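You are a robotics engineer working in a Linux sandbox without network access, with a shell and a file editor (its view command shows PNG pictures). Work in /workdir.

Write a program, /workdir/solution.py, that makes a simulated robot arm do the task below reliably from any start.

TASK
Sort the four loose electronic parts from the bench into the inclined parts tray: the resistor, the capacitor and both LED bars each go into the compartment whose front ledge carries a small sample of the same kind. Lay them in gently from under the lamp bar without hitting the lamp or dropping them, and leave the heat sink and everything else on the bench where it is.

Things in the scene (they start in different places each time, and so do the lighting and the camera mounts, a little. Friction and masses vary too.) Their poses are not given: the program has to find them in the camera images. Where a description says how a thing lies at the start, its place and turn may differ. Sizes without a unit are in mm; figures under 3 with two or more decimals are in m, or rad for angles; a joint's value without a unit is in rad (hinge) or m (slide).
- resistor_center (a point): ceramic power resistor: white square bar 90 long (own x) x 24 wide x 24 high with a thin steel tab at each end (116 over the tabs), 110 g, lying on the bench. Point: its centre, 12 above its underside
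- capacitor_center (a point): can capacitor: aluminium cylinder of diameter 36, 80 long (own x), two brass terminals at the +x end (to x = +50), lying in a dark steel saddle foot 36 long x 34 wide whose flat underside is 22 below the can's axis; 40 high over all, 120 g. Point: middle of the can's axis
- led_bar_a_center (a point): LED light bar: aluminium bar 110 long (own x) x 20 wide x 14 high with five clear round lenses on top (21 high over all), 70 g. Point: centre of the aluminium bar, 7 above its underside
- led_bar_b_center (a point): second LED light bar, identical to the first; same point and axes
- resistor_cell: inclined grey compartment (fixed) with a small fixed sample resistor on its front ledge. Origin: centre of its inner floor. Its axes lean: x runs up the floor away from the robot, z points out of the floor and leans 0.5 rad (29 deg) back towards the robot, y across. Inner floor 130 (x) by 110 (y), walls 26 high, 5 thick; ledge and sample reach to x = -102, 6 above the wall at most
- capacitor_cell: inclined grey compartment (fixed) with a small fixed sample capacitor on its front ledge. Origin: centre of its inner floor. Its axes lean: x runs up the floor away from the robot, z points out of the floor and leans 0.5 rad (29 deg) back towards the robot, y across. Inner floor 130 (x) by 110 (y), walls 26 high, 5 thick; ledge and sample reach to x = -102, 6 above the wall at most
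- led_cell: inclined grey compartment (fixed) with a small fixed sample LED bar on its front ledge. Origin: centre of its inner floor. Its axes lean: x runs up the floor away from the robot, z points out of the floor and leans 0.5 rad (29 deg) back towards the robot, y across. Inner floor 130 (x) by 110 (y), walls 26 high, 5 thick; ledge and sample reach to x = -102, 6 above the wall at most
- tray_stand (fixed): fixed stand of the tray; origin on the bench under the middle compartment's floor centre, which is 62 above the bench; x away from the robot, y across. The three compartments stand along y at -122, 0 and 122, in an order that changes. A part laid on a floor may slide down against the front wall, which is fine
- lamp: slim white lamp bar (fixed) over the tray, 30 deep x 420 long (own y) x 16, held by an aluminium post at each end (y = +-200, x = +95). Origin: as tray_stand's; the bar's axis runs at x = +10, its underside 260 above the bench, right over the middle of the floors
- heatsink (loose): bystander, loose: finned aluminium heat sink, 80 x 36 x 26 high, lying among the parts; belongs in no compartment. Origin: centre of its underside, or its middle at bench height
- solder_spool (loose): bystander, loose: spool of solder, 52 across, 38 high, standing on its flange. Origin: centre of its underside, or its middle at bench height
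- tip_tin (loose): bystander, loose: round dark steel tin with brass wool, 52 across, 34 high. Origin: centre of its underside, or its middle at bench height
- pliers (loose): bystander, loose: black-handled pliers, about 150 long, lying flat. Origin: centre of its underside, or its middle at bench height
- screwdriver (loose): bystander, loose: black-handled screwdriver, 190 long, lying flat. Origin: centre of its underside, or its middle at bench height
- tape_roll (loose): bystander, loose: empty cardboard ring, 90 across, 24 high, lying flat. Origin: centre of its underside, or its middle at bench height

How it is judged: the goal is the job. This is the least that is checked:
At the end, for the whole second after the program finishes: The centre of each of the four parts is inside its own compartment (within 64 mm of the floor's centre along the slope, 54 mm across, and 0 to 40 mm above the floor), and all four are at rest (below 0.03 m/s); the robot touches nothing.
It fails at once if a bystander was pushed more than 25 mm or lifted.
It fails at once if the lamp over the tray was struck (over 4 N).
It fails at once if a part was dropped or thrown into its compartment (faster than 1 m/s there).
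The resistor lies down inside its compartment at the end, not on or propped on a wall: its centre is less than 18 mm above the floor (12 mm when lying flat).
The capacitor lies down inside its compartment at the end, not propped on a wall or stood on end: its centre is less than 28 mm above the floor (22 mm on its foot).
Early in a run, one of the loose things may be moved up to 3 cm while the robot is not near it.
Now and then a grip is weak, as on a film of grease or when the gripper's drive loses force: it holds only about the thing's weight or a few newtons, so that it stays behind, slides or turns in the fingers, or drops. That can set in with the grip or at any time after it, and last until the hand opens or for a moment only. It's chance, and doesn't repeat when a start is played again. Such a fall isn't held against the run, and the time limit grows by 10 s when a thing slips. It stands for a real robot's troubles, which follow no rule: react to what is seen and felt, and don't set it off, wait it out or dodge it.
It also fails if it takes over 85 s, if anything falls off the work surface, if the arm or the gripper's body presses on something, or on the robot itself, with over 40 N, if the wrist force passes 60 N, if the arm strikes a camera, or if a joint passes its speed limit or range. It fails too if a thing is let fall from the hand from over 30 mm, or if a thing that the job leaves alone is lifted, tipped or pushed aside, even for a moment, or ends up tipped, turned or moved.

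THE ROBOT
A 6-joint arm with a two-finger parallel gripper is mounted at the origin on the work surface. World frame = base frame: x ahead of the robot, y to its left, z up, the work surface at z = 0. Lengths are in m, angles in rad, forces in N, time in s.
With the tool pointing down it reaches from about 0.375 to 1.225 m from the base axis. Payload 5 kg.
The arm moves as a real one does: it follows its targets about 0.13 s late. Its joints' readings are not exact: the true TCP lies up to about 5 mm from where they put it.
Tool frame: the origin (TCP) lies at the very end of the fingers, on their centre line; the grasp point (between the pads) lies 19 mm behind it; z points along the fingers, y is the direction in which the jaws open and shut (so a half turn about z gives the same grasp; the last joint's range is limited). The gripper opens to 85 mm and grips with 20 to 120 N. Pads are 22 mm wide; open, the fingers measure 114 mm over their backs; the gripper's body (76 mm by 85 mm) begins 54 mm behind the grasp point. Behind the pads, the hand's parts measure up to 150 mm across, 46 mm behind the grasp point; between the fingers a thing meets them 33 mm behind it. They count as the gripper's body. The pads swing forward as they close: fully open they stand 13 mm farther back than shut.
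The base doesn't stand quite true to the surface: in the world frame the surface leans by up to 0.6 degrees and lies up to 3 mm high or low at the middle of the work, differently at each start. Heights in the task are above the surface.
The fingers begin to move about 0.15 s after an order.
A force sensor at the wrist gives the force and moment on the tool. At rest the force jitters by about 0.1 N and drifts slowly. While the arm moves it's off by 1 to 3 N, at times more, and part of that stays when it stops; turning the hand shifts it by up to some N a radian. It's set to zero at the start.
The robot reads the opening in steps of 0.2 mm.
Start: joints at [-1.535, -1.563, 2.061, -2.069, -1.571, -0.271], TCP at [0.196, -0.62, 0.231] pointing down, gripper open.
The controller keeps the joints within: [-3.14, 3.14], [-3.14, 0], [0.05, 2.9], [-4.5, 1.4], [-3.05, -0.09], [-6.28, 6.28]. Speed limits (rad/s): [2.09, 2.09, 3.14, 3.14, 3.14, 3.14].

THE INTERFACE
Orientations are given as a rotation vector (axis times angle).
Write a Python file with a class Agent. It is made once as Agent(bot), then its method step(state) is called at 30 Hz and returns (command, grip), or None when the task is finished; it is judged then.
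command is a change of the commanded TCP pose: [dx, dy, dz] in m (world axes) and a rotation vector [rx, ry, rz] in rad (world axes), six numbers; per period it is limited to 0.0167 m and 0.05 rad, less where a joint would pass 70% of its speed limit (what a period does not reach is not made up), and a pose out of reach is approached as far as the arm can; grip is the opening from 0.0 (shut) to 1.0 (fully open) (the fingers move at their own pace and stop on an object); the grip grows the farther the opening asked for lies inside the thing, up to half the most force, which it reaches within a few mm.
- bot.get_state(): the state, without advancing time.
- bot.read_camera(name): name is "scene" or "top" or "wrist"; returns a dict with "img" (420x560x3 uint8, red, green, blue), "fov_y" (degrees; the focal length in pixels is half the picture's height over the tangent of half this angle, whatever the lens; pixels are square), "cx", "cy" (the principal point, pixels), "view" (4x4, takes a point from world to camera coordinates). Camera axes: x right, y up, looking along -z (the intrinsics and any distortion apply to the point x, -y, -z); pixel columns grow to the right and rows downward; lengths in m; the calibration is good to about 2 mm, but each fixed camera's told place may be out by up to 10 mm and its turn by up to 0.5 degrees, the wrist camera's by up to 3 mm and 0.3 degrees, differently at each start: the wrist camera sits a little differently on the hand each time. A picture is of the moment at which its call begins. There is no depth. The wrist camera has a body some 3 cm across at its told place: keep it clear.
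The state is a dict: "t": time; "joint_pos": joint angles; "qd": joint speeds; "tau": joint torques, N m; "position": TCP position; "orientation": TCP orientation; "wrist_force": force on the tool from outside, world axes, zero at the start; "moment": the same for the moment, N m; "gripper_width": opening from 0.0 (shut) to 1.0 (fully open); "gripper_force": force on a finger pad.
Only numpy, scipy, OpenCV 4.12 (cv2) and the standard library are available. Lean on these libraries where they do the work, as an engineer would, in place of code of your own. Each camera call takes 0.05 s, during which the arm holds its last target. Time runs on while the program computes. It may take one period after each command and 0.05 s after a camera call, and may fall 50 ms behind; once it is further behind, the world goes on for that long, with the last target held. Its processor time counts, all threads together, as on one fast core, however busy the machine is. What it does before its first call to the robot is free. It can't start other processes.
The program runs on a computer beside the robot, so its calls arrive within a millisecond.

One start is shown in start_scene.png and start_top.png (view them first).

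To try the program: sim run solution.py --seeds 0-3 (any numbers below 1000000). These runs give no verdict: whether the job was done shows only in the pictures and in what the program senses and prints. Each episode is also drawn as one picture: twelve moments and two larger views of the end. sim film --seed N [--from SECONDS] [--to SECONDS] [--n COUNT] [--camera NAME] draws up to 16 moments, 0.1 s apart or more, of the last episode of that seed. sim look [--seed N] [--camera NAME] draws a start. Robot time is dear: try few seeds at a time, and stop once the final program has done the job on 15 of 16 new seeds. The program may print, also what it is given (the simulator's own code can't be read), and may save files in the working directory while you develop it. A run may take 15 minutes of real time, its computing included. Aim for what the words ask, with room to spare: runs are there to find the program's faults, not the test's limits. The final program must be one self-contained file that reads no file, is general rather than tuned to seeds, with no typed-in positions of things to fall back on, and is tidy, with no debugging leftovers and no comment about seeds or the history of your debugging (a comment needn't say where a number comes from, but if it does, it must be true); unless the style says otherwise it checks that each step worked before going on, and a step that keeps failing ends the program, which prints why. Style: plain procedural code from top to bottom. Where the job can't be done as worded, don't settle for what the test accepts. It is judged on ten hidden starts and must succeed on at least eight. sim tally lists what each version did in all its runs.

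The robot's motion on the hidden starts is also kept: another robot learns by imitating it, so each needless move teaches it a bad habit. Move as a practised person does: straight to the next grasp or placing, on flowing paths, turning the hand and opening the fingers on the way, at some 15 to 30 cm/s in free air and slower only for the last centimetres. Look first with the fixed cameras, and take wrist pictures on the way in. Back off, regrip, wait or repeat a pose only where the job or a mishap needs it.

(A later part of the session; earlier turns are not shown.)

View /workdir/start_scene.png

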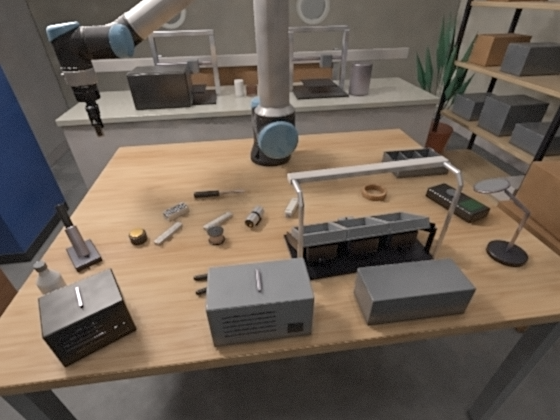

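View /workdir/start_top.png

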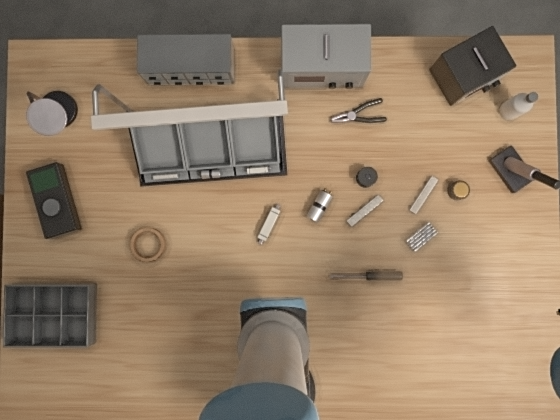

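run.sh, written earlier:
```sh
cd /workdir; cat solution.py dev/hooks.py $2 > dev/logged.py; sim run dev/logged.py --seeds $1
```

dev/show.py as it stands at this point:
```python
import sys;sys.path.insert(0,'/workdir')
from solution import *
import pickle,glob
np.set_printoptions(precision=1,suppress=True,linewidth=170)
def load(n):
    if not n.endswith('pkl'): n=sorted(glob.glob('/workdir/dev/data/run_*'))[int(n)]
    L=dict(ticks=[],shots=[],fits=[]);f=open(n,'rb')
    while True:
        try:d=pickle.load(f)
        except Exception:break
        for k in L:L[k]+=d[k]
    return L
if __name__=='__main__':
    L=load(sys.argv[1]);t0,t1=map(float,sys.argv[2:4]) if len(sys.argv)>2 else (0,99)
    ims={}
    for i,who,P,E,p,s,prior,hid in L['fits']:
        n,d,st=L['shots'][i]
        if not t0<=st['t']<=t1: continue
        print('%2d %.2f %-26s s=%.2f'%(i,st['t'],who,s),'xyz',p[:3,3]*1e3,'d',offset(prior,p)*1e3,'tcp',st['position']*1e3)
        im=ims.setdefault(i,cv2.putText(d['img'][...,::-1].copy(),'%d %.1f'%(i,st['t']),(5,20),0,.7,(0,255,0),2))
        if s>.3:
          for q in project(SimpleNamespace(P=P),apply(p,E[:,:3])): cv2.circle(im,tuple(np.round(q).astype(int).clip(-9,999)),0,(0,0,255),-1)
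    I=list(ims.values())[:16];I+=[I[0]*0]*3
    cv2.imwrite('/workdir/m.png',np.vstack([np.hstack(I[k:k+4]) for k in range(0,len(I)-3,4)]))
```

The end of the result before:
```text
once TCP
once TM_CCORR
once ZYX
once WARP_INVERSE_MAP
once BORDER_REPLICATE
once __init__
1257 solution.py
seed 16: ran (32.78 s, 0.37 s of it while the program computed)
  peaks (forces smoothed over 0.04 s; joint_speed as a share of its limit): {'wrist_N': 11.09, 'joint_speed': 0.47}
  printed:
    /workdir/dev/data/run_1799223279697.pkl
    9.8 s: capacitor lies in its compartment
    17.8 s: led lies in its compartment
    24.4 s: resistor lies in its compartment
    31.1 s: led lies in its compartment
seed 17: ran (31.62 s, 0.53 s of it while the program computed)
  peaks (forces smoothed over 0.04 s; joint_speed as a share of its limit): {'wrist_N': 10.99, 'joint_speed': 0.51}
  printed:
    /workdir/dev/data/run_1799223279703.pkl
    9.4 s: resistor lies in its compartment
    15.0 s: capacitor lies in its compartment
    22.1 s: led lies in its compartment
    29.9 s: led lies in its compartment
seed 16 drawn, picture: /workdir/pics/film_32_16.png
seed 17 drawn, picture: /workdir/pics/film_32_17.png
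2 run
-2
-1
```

```bash
cd /workdir && cat > dev/ends.py <<'E'
import sys,glob,cv2,numpy as np,os
I=[]
for s in sys.argv[1:]:
    f=max(glob.glob(f'/workdir/pics/film_*_{s}.png'),key=os.path.getmtime)
    im=cv2.imread(f)[675:];I.append(cv2.putText(im,s,(10,60),0,1.2,(0,0,255),3))
cv2.imwrite('/workdir/m.png',np.vstack(I))
E
md5sum solution.py; sim run solution.py --seeds 100-103; python3 dev/ends.py 100 101 102 103
```

View /workdir/m.png

```text
50bc66c4561de3fa28fd171bcf630b76  solution.py
seed 100: ran (32.5 s, 0.35 s of it while the program computed)
  peaks (forces smoothed over 0.04 s; joint_speed as a share of its limit): {'wrist_N': 10.7, 'joint_speed': 0.51}
  printed:
    8.8 s: resistor lies in its compartment
    14.3 s: capacitor lies in its compartment
    21.8 s: led lies in its compartment
    30.8 s: led lies in its compartment
seed 101: ran (28.67 s, 0.49 s of it while the program computed)
  peaks (forces smoothed over 0.04 s; joint_speed as a share of its limit): {'wrist_N': 13.0, 'joint_speed': 0.51}
  printed:
    8.2 s: led lies in its compartment
    14.0 s: resistor lies in its compartment
    20.1 s: led lies in its compartment
    27.0 s: capacitor lies in its compartment
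seed 102: ran (31.42 s, 0.32 s of it while the program computed)
  peaks (forces smoothed over 0.04 s; joint_speed as a share of its limit): {'wrist_N': 10.32, 'joint_speed': 0.56}
  printed:
    9.0 s: capacitor lies in its compartment
    14.6 s: led lies in its compartment
    21.9 s: resistor lies in its compartment
    29.7 s: led lies in its compartment
seed 103: ran (31.03 s, 0.22 s of it while the program computed)
  peaks (forces smoothed over 0.04 s; joint_speed as a share of its limit): {'wrist_N': 11.96, 'joint_speed': 0.49}
  printed:
    10.0 s: led lies in its compartment
    15.5 s: capacitor lies in its compartment
    22.4 s: led lies in its compartment
    29.4 s: resistor lies in its compartment
seed 100 drawn, picture: /workdir/pics/film_36_100.png
seed 101 drawn, picture: /workdir/pics/film_36_101.png
seed 102 drawn, picture: /workdir/pics/film_36_102.png
seed 103 drawn, picture: /workdir/pics/film_36_103.png
4 run
```

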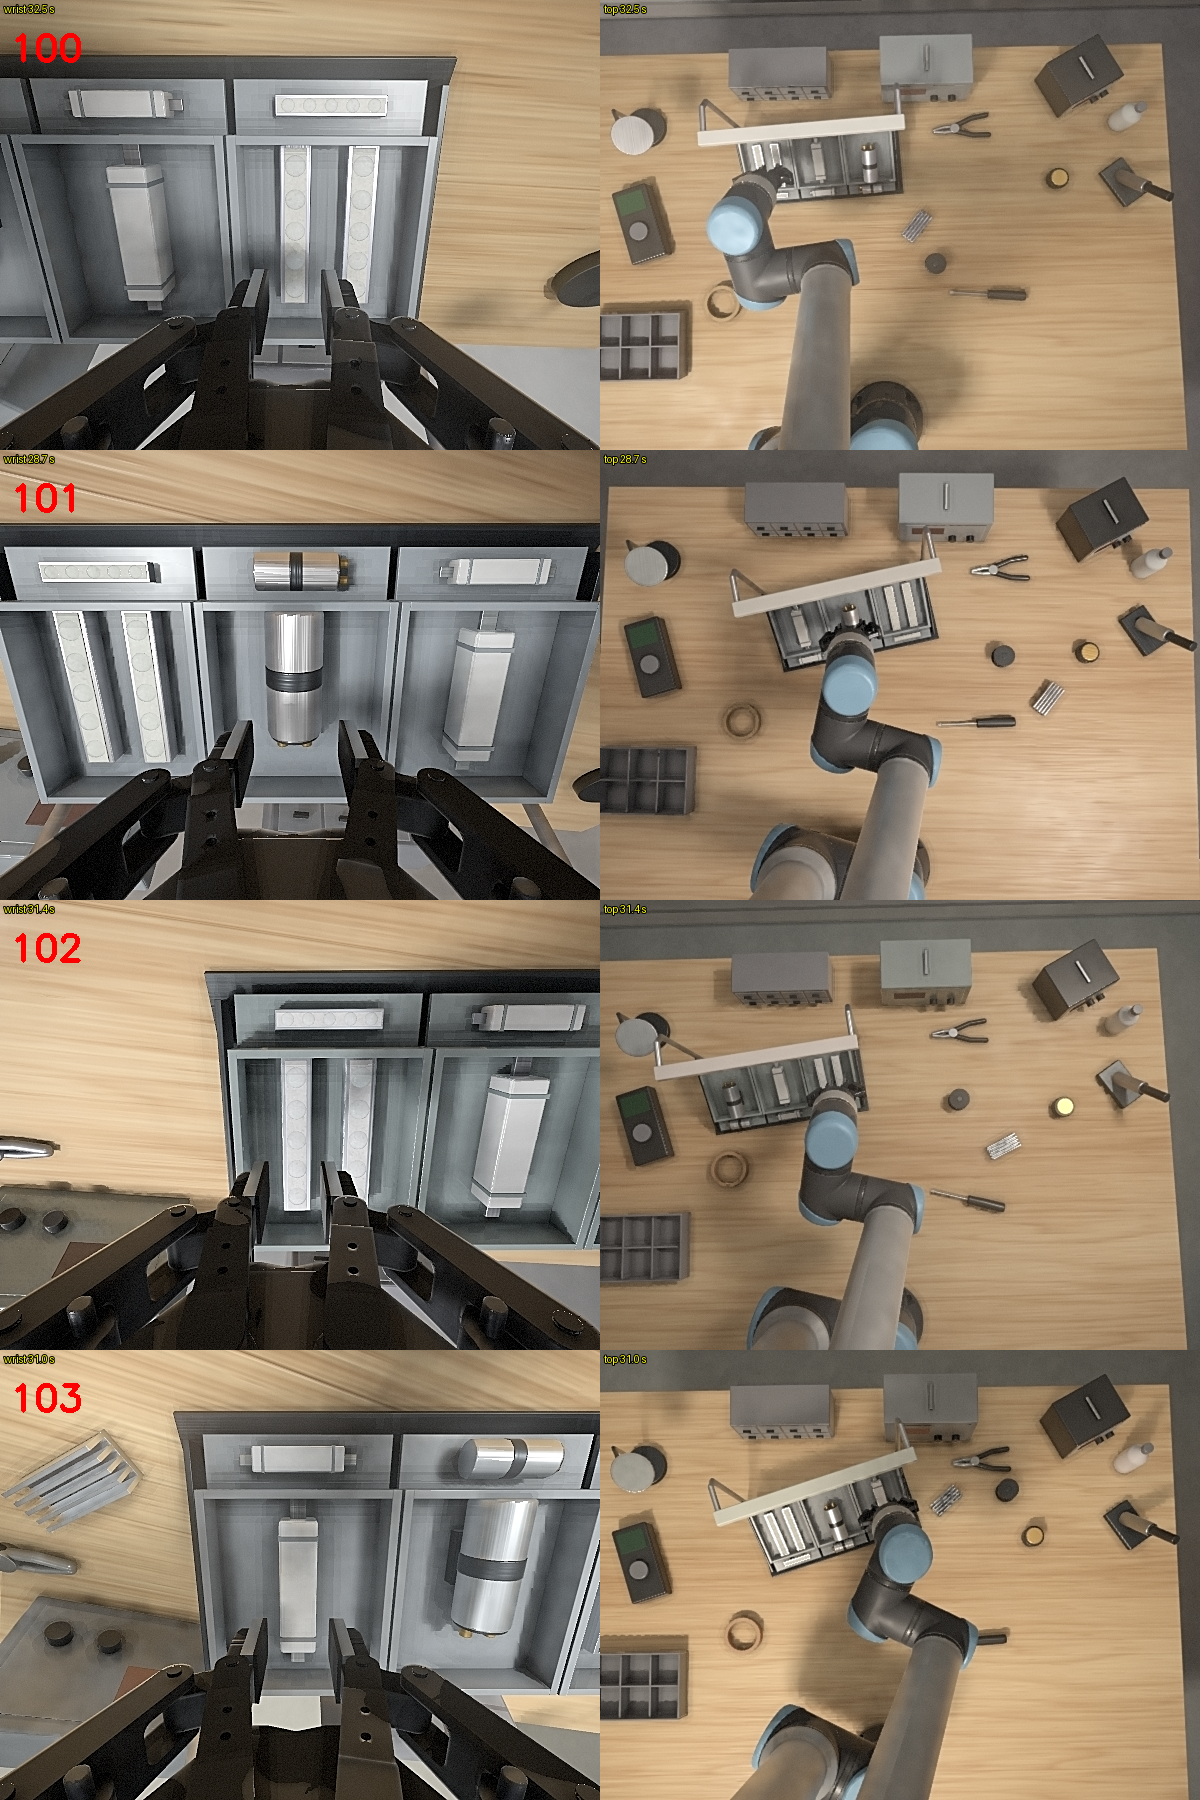

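```bash
cd /workdir && sim run solution.py --seeds 104-107; python3 dev/ends.py 104 105 106 107
```

View /workdir/m.png

```text
seed 104: ran (38.48 s, 0.56 s of it while the program computed)
  peaks (forces smoothed over 0.04 s; joint_speed as a share of its limit): {'wrist_N': 10.91, 'joint_speed': 0.52}
  printed:
    4.9 s: capacitor: it slipped out of the fingers
    13.1 s: capacitor lies in its compartment
    21.4 s: led lies in its compartment
    27.8 s: led lies in its compartment
    36.8 s: resistor lies in its compartment
seed 105: ran (32.57 s, 0.16 s of it while the program computed)
  peaks (forces smoothed over 0.04 s; joint_speed as a share of its limit): {'wrist_N': 10.51, 'joint_speed': 0.55}
  printed:
    9.1 s: led lies in its compartment
    14.4 s: capacitor lies in its compartment
    21.6 s: resistor lies in its compartment
    30.9 s: led lies in its compartment
seed 106: ran (30.62 s, 0.33 s of it while the program computed)
  peaks (forces smoothed over 0.04 s; joint_speed as a share of its limit): {'wrist_N': 12.9, 'joint_speed': 0.53}
  printed:
    9.0 s: capacitor lies in its compartment
    15.1 s: resistor lies in its compartment
    20.8 s: led lies in its compartment
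    28.9 s: led lies in its compartment
seed 107: ran (46.07 s, 0.35 s of it while the program computed)
  peaks (forces smoothed over 0.04 s; joint_speed as a share of its limit): {'wrist_N': 11.02, 'joint_speed': 0.45}
  printed:
    9.4 s: resistor lies in its compartment
    19.7 s: led: it swung in the fingers and was put back
    27.2 s: led: it is not seen lying in its compartment
    28.0 s: led lies in its compartment
    36.0 s: led lies in its compartment
    44.4 s: capacitor lies in its compartment
seed 104 drawn, picture: /workdir/pics/film_40_104.png
seed 105 drawn, picture: /workdir/pics/film_40_105.png
seed 106 drawn, picture: /workdir/pics/film_40_106.png
seed 107 drawn, picture: /workdir/pics/film_40_107.png
4 run
```

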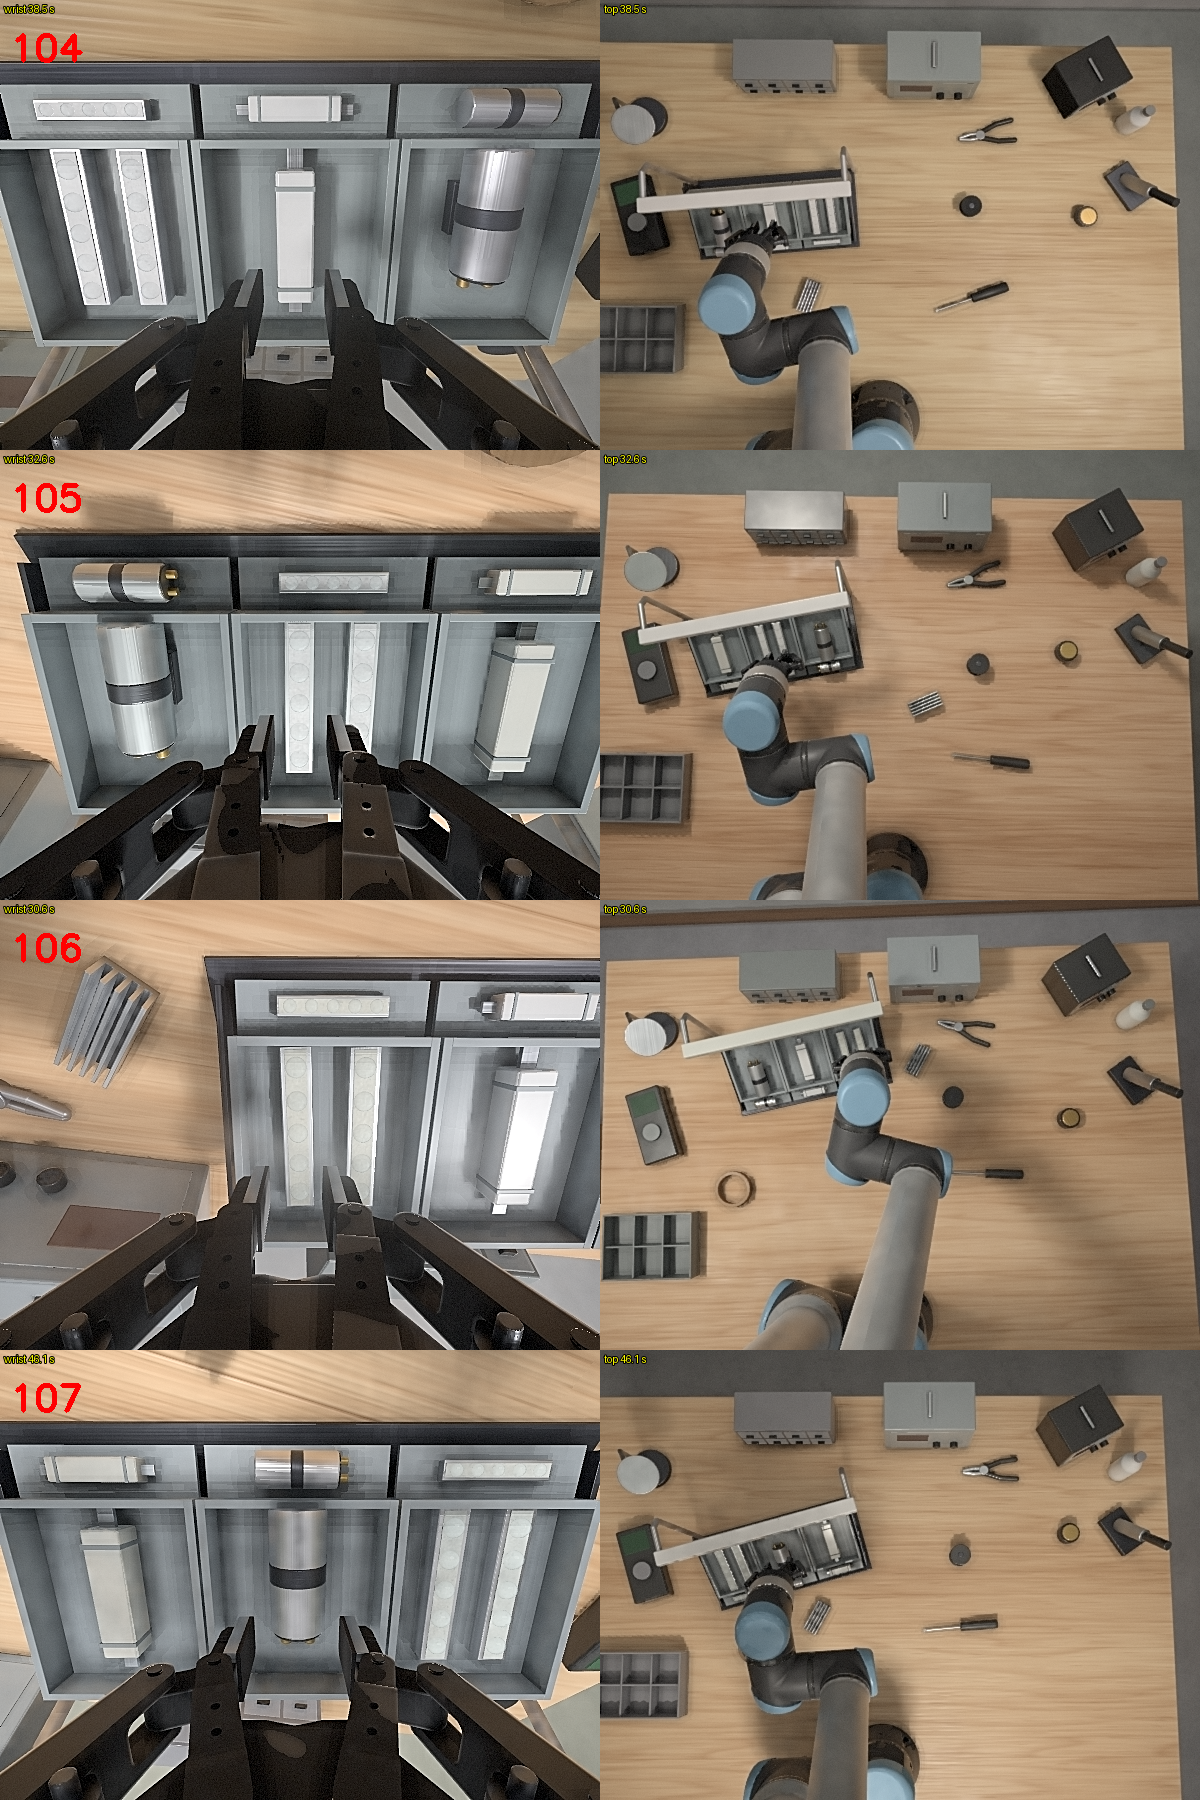

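```bash
cd /workdir && sim film --seed 107 --from 12 --to 20 --n 16 --camera wrist; sim film --seed 104 --from 4 --to 7 --n 8 --camera wrist; ls -t pics | head -3
```

```text
picture: /workdir/pics/part_2_107.png
picture: /workdir/pics/part_3_104.png
part_3_104.png
part_2_107.png
film_40_107.png
```

View /workdir/pics/part_2_107.png

View /workdir/pics/part_3_104.png

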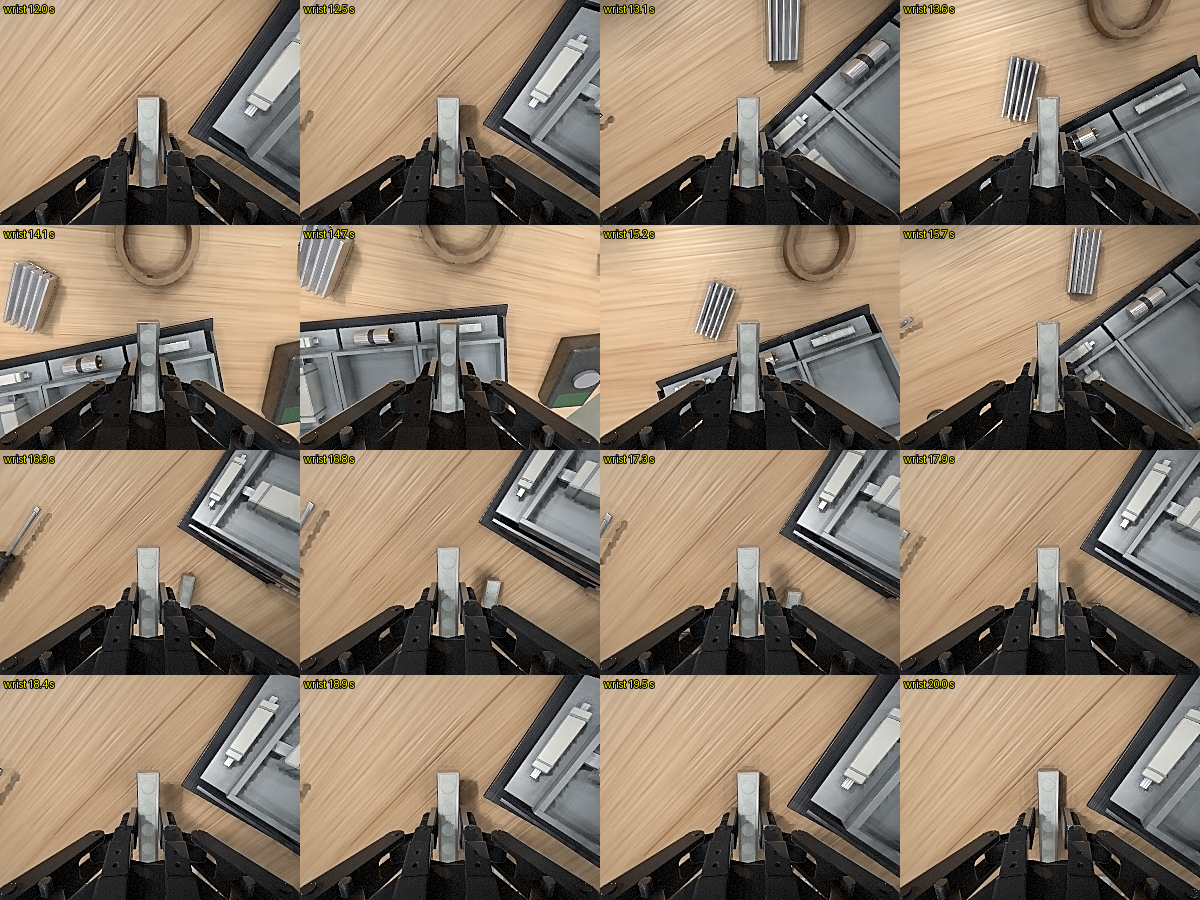

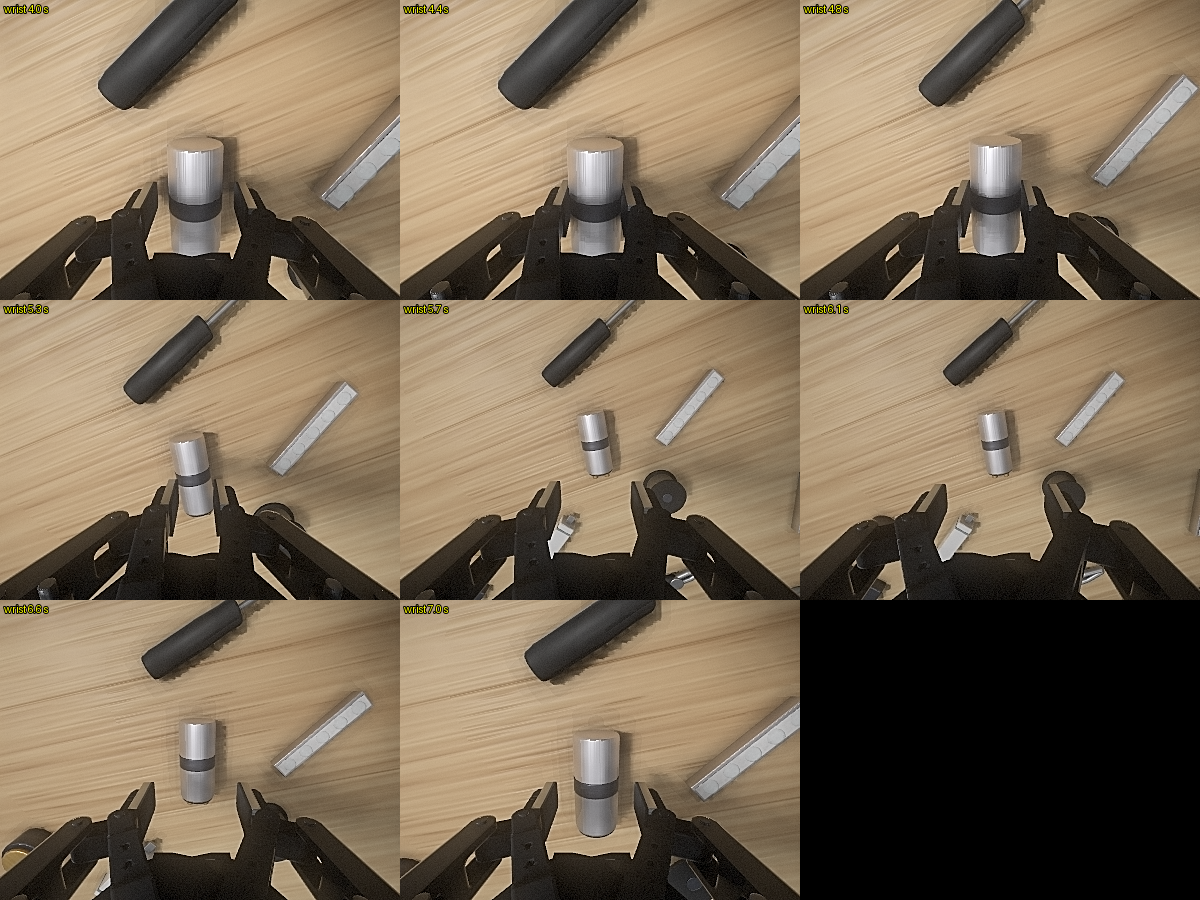

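```bash
cd /workdir && bash dev/run.sh 107; python3 dev/show.py -1 11 29 | cut -c1-140
```

View /workdir/m.png

```text
seed 107: ran (34.21 s, 0.57 s of it while the program computed)
  peaks (forces smoothed over 0.04 s; joint_speed as a share of its limit): {'wrist_N': 11.03, 'joint_speed': 0.45}
  printed:
    /workdir/dev/data/run_1799223525346.pkl
    9.7 s: resistor lies in its compartment
    16.1 s: led lies in its compartment
    24.2 s: led lies in its compartment
    32.5 s: capacitor lies in its compartment
seed 107 drawn, picture: /workdir/pics/film_41_107.png
1 run
11 11.32 confirm_part:led           s=1.00 xyz [473.1 -19.2  -2. ] d [-0.1 -0.1 -0.7 -0.   0.2 -1.6] tcp [470.4 -16.   65.6]
12 12.84 check_hold:led             s=0.87 xyz [473.3 -19.3  32.9] d [ 0.5  0.1 -1.  -0.2 -5.4  4.5] tcp [467.2 -13.5  38.3]
13 13.66 check_hold:led             s=0.91 xyz [431.5 133.2  80.3] d [ 0.3  0.  -0.9 -0.1 -3.9 -0.3] tcp [423.4 136.1  85.2]
14 14.51 check_hold:led             s=0.59 xyz [433.4 334.2  94.6] d [-0.2  0.1  0.5 -0.   1.9 -6.8] tcp [424.8 332.7  95.8]
14 14.51 check_hold:led             s=0.61 xyz [425.8 333.1  95. ] d [ -1.5   0.2   0.8  -0.9 -25.9  17.7] tcp [424.8 332.7  95.8]
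14 14.51 check_hold:led             s=0.45 xyz [428.9 333.9  92.1] d [ -1.9   0.4   1.   -0.1 -34.6  22.3] tcp [424.8 332.7  95.8]
14 14.51 check_hold:led             s=0.41 xyz [433.  334.   94.8] d [-1.4 -0.1 -1.6  0.1 -5.9 24.1] tcp [424.8 332.7  95.8]
14 14.51 check_hold:led             s=0.50 xyz [423.1 332.6  97.3] d [ -0.7   0.2  -0.7  -0.2 -25.9  49.3] tcp [424.8 332.7  95.8]
14 14.51 check_hold:led             s=0.50 xyz [429.1 333.8 102.6] d [ 0.   0.7  0.2 -0.9 21.9 13.4] tcp [424.8 332.7  95.8]
14 14.51 check_hold:led             s=0.55 xyz [420.3 332.6  98.8] d [ 0.8  0.6  0.7 -0.9 10.4 10.9] tcp [424.8 332.7  95.8]
14 14.51 check_hold:led             s=0.52 xyz [424.1 333.3  98.8] d [ 1.   0.8 -0.4 -1.5 -9.  18.6] tcp [424.8 332.7  95.8]
14 14.51 check_hold:led             s=0.53 xyz [428.  334.2  97.7] d [  1.5   1.1  -1.1  -1.6 -33.4  23.8] tcp [424.8 332.7  95.8]
14 14.51 check_hold:led             s=0.64 xyz [413.1 330.8  86. ] d [ -1.5  -0.4   1.    0.4 -10.5 -33.2] tcp [424.8 332.7  95.8]
14 14.51 check_hold:led             s=0.39 xyz [427.  333.6 100.8] d [   2.6    0.7    6.2   -1.5 -121.4   27.5] tcp [424.8 332.7  95.8]
14 14.51 check_hold:led             s=0.59 xyz [436.2 336.   84.5] d [  1.5   1.1   2.9  -1.5 -61.1  30.4] tcp [424.8 332.7  95.8]
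14 14.51 refine_tray                s=0.97 xyz [534.7 242.2  61.7] d [ 2.   1.9  1.  -0.7 -0.2 -0.2] tcp [424.8 332.7  95.8]
15 16.12 place:led                  s=0.90 xyz [475.6 373.5  57.5] d [ -4.6   1.4   7.8   0.    0.2 -18. ] tcp [478.5 375.1  77.7]
16 18.54 confirm_part:led           s=1.00 xyz [597.7 -59.8  -2.4] d [ 1.3  0.3 -2.4  0.   0.2 -6. ] tcp [578.3 -57.7 113.1]
17 18.96 confirm_part:led           s=1.00 xyz [597.7 -59.8  -2.7] d [-0.  -0.  -0.3 -0.   0.3  0.5] tcp [596.  -56.5  64.2]
18 20.54 check_hold:led             s=0.83 xyz [596.6 -60.1  31.6] d [ 0.5  0.1 -0.7 -0.2 -4.7  4.2] tcp [591.1 -53.7  36.7]
19 21.43 check_hold:led             s=0.95 xyz [463.7  20.1  81.8] d [ 0.2  0.  -1.2 -0.2 -3.4  1. ] tcp [456.2  23.7  87.2]
20 22.07 check_hold:led             s=0.80 xyz [419.4 184.3  85.2] d [-0.2 -0.  -0.5 -0.1 -8.3 -1.9] tcp [411.1 185.   89.3]
21 22.59 check_hold:led             s=0.63 xyz [444.1 294.2  97.8] d [ 0.7  0.   1.8 -0.1 15.9  0.9] tcp [435.1 292.7  97.6]
21 22.59 refine_tray                s=1.00 xyz [534.6 241.9  61.7] d [-0.3 -0.3  0.1  0.3 -0.5  0.2] tcp [435.1 292.7  97.6]
22 24.18 place:led                  s=0.88 xyz [487.8 332.9  57.1] d [ -5.   -0.7   6.6  -0.   -3.1 -20.7] tcp [489.4 334.3  78.3]
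23 26.86 confirm_part:capacitor     s=0.88 xyz [ 628.5 -225.6   -0.9] d [-2.  -1.  -0.9  0.   0.1 45.5] tcp [ 620.3 -210.8  117.6]
24 27.24 confirm_part:capacitor     s=0.83 xyz [ 628.7 -225.5   -1.5] d [ 0.1  0.2 -0.6 -0.   0.2  0.5] tcp [ 630.1 -224.4   70.6]
25 28.82 check_hold:capacitor       s=0.81 xyz [ 627.5 -224.3   34. ] d [ -0.1  -0.    0.8   0.  -13.4   2.5] tcp [ 627.7 -224.3   43.2]
```

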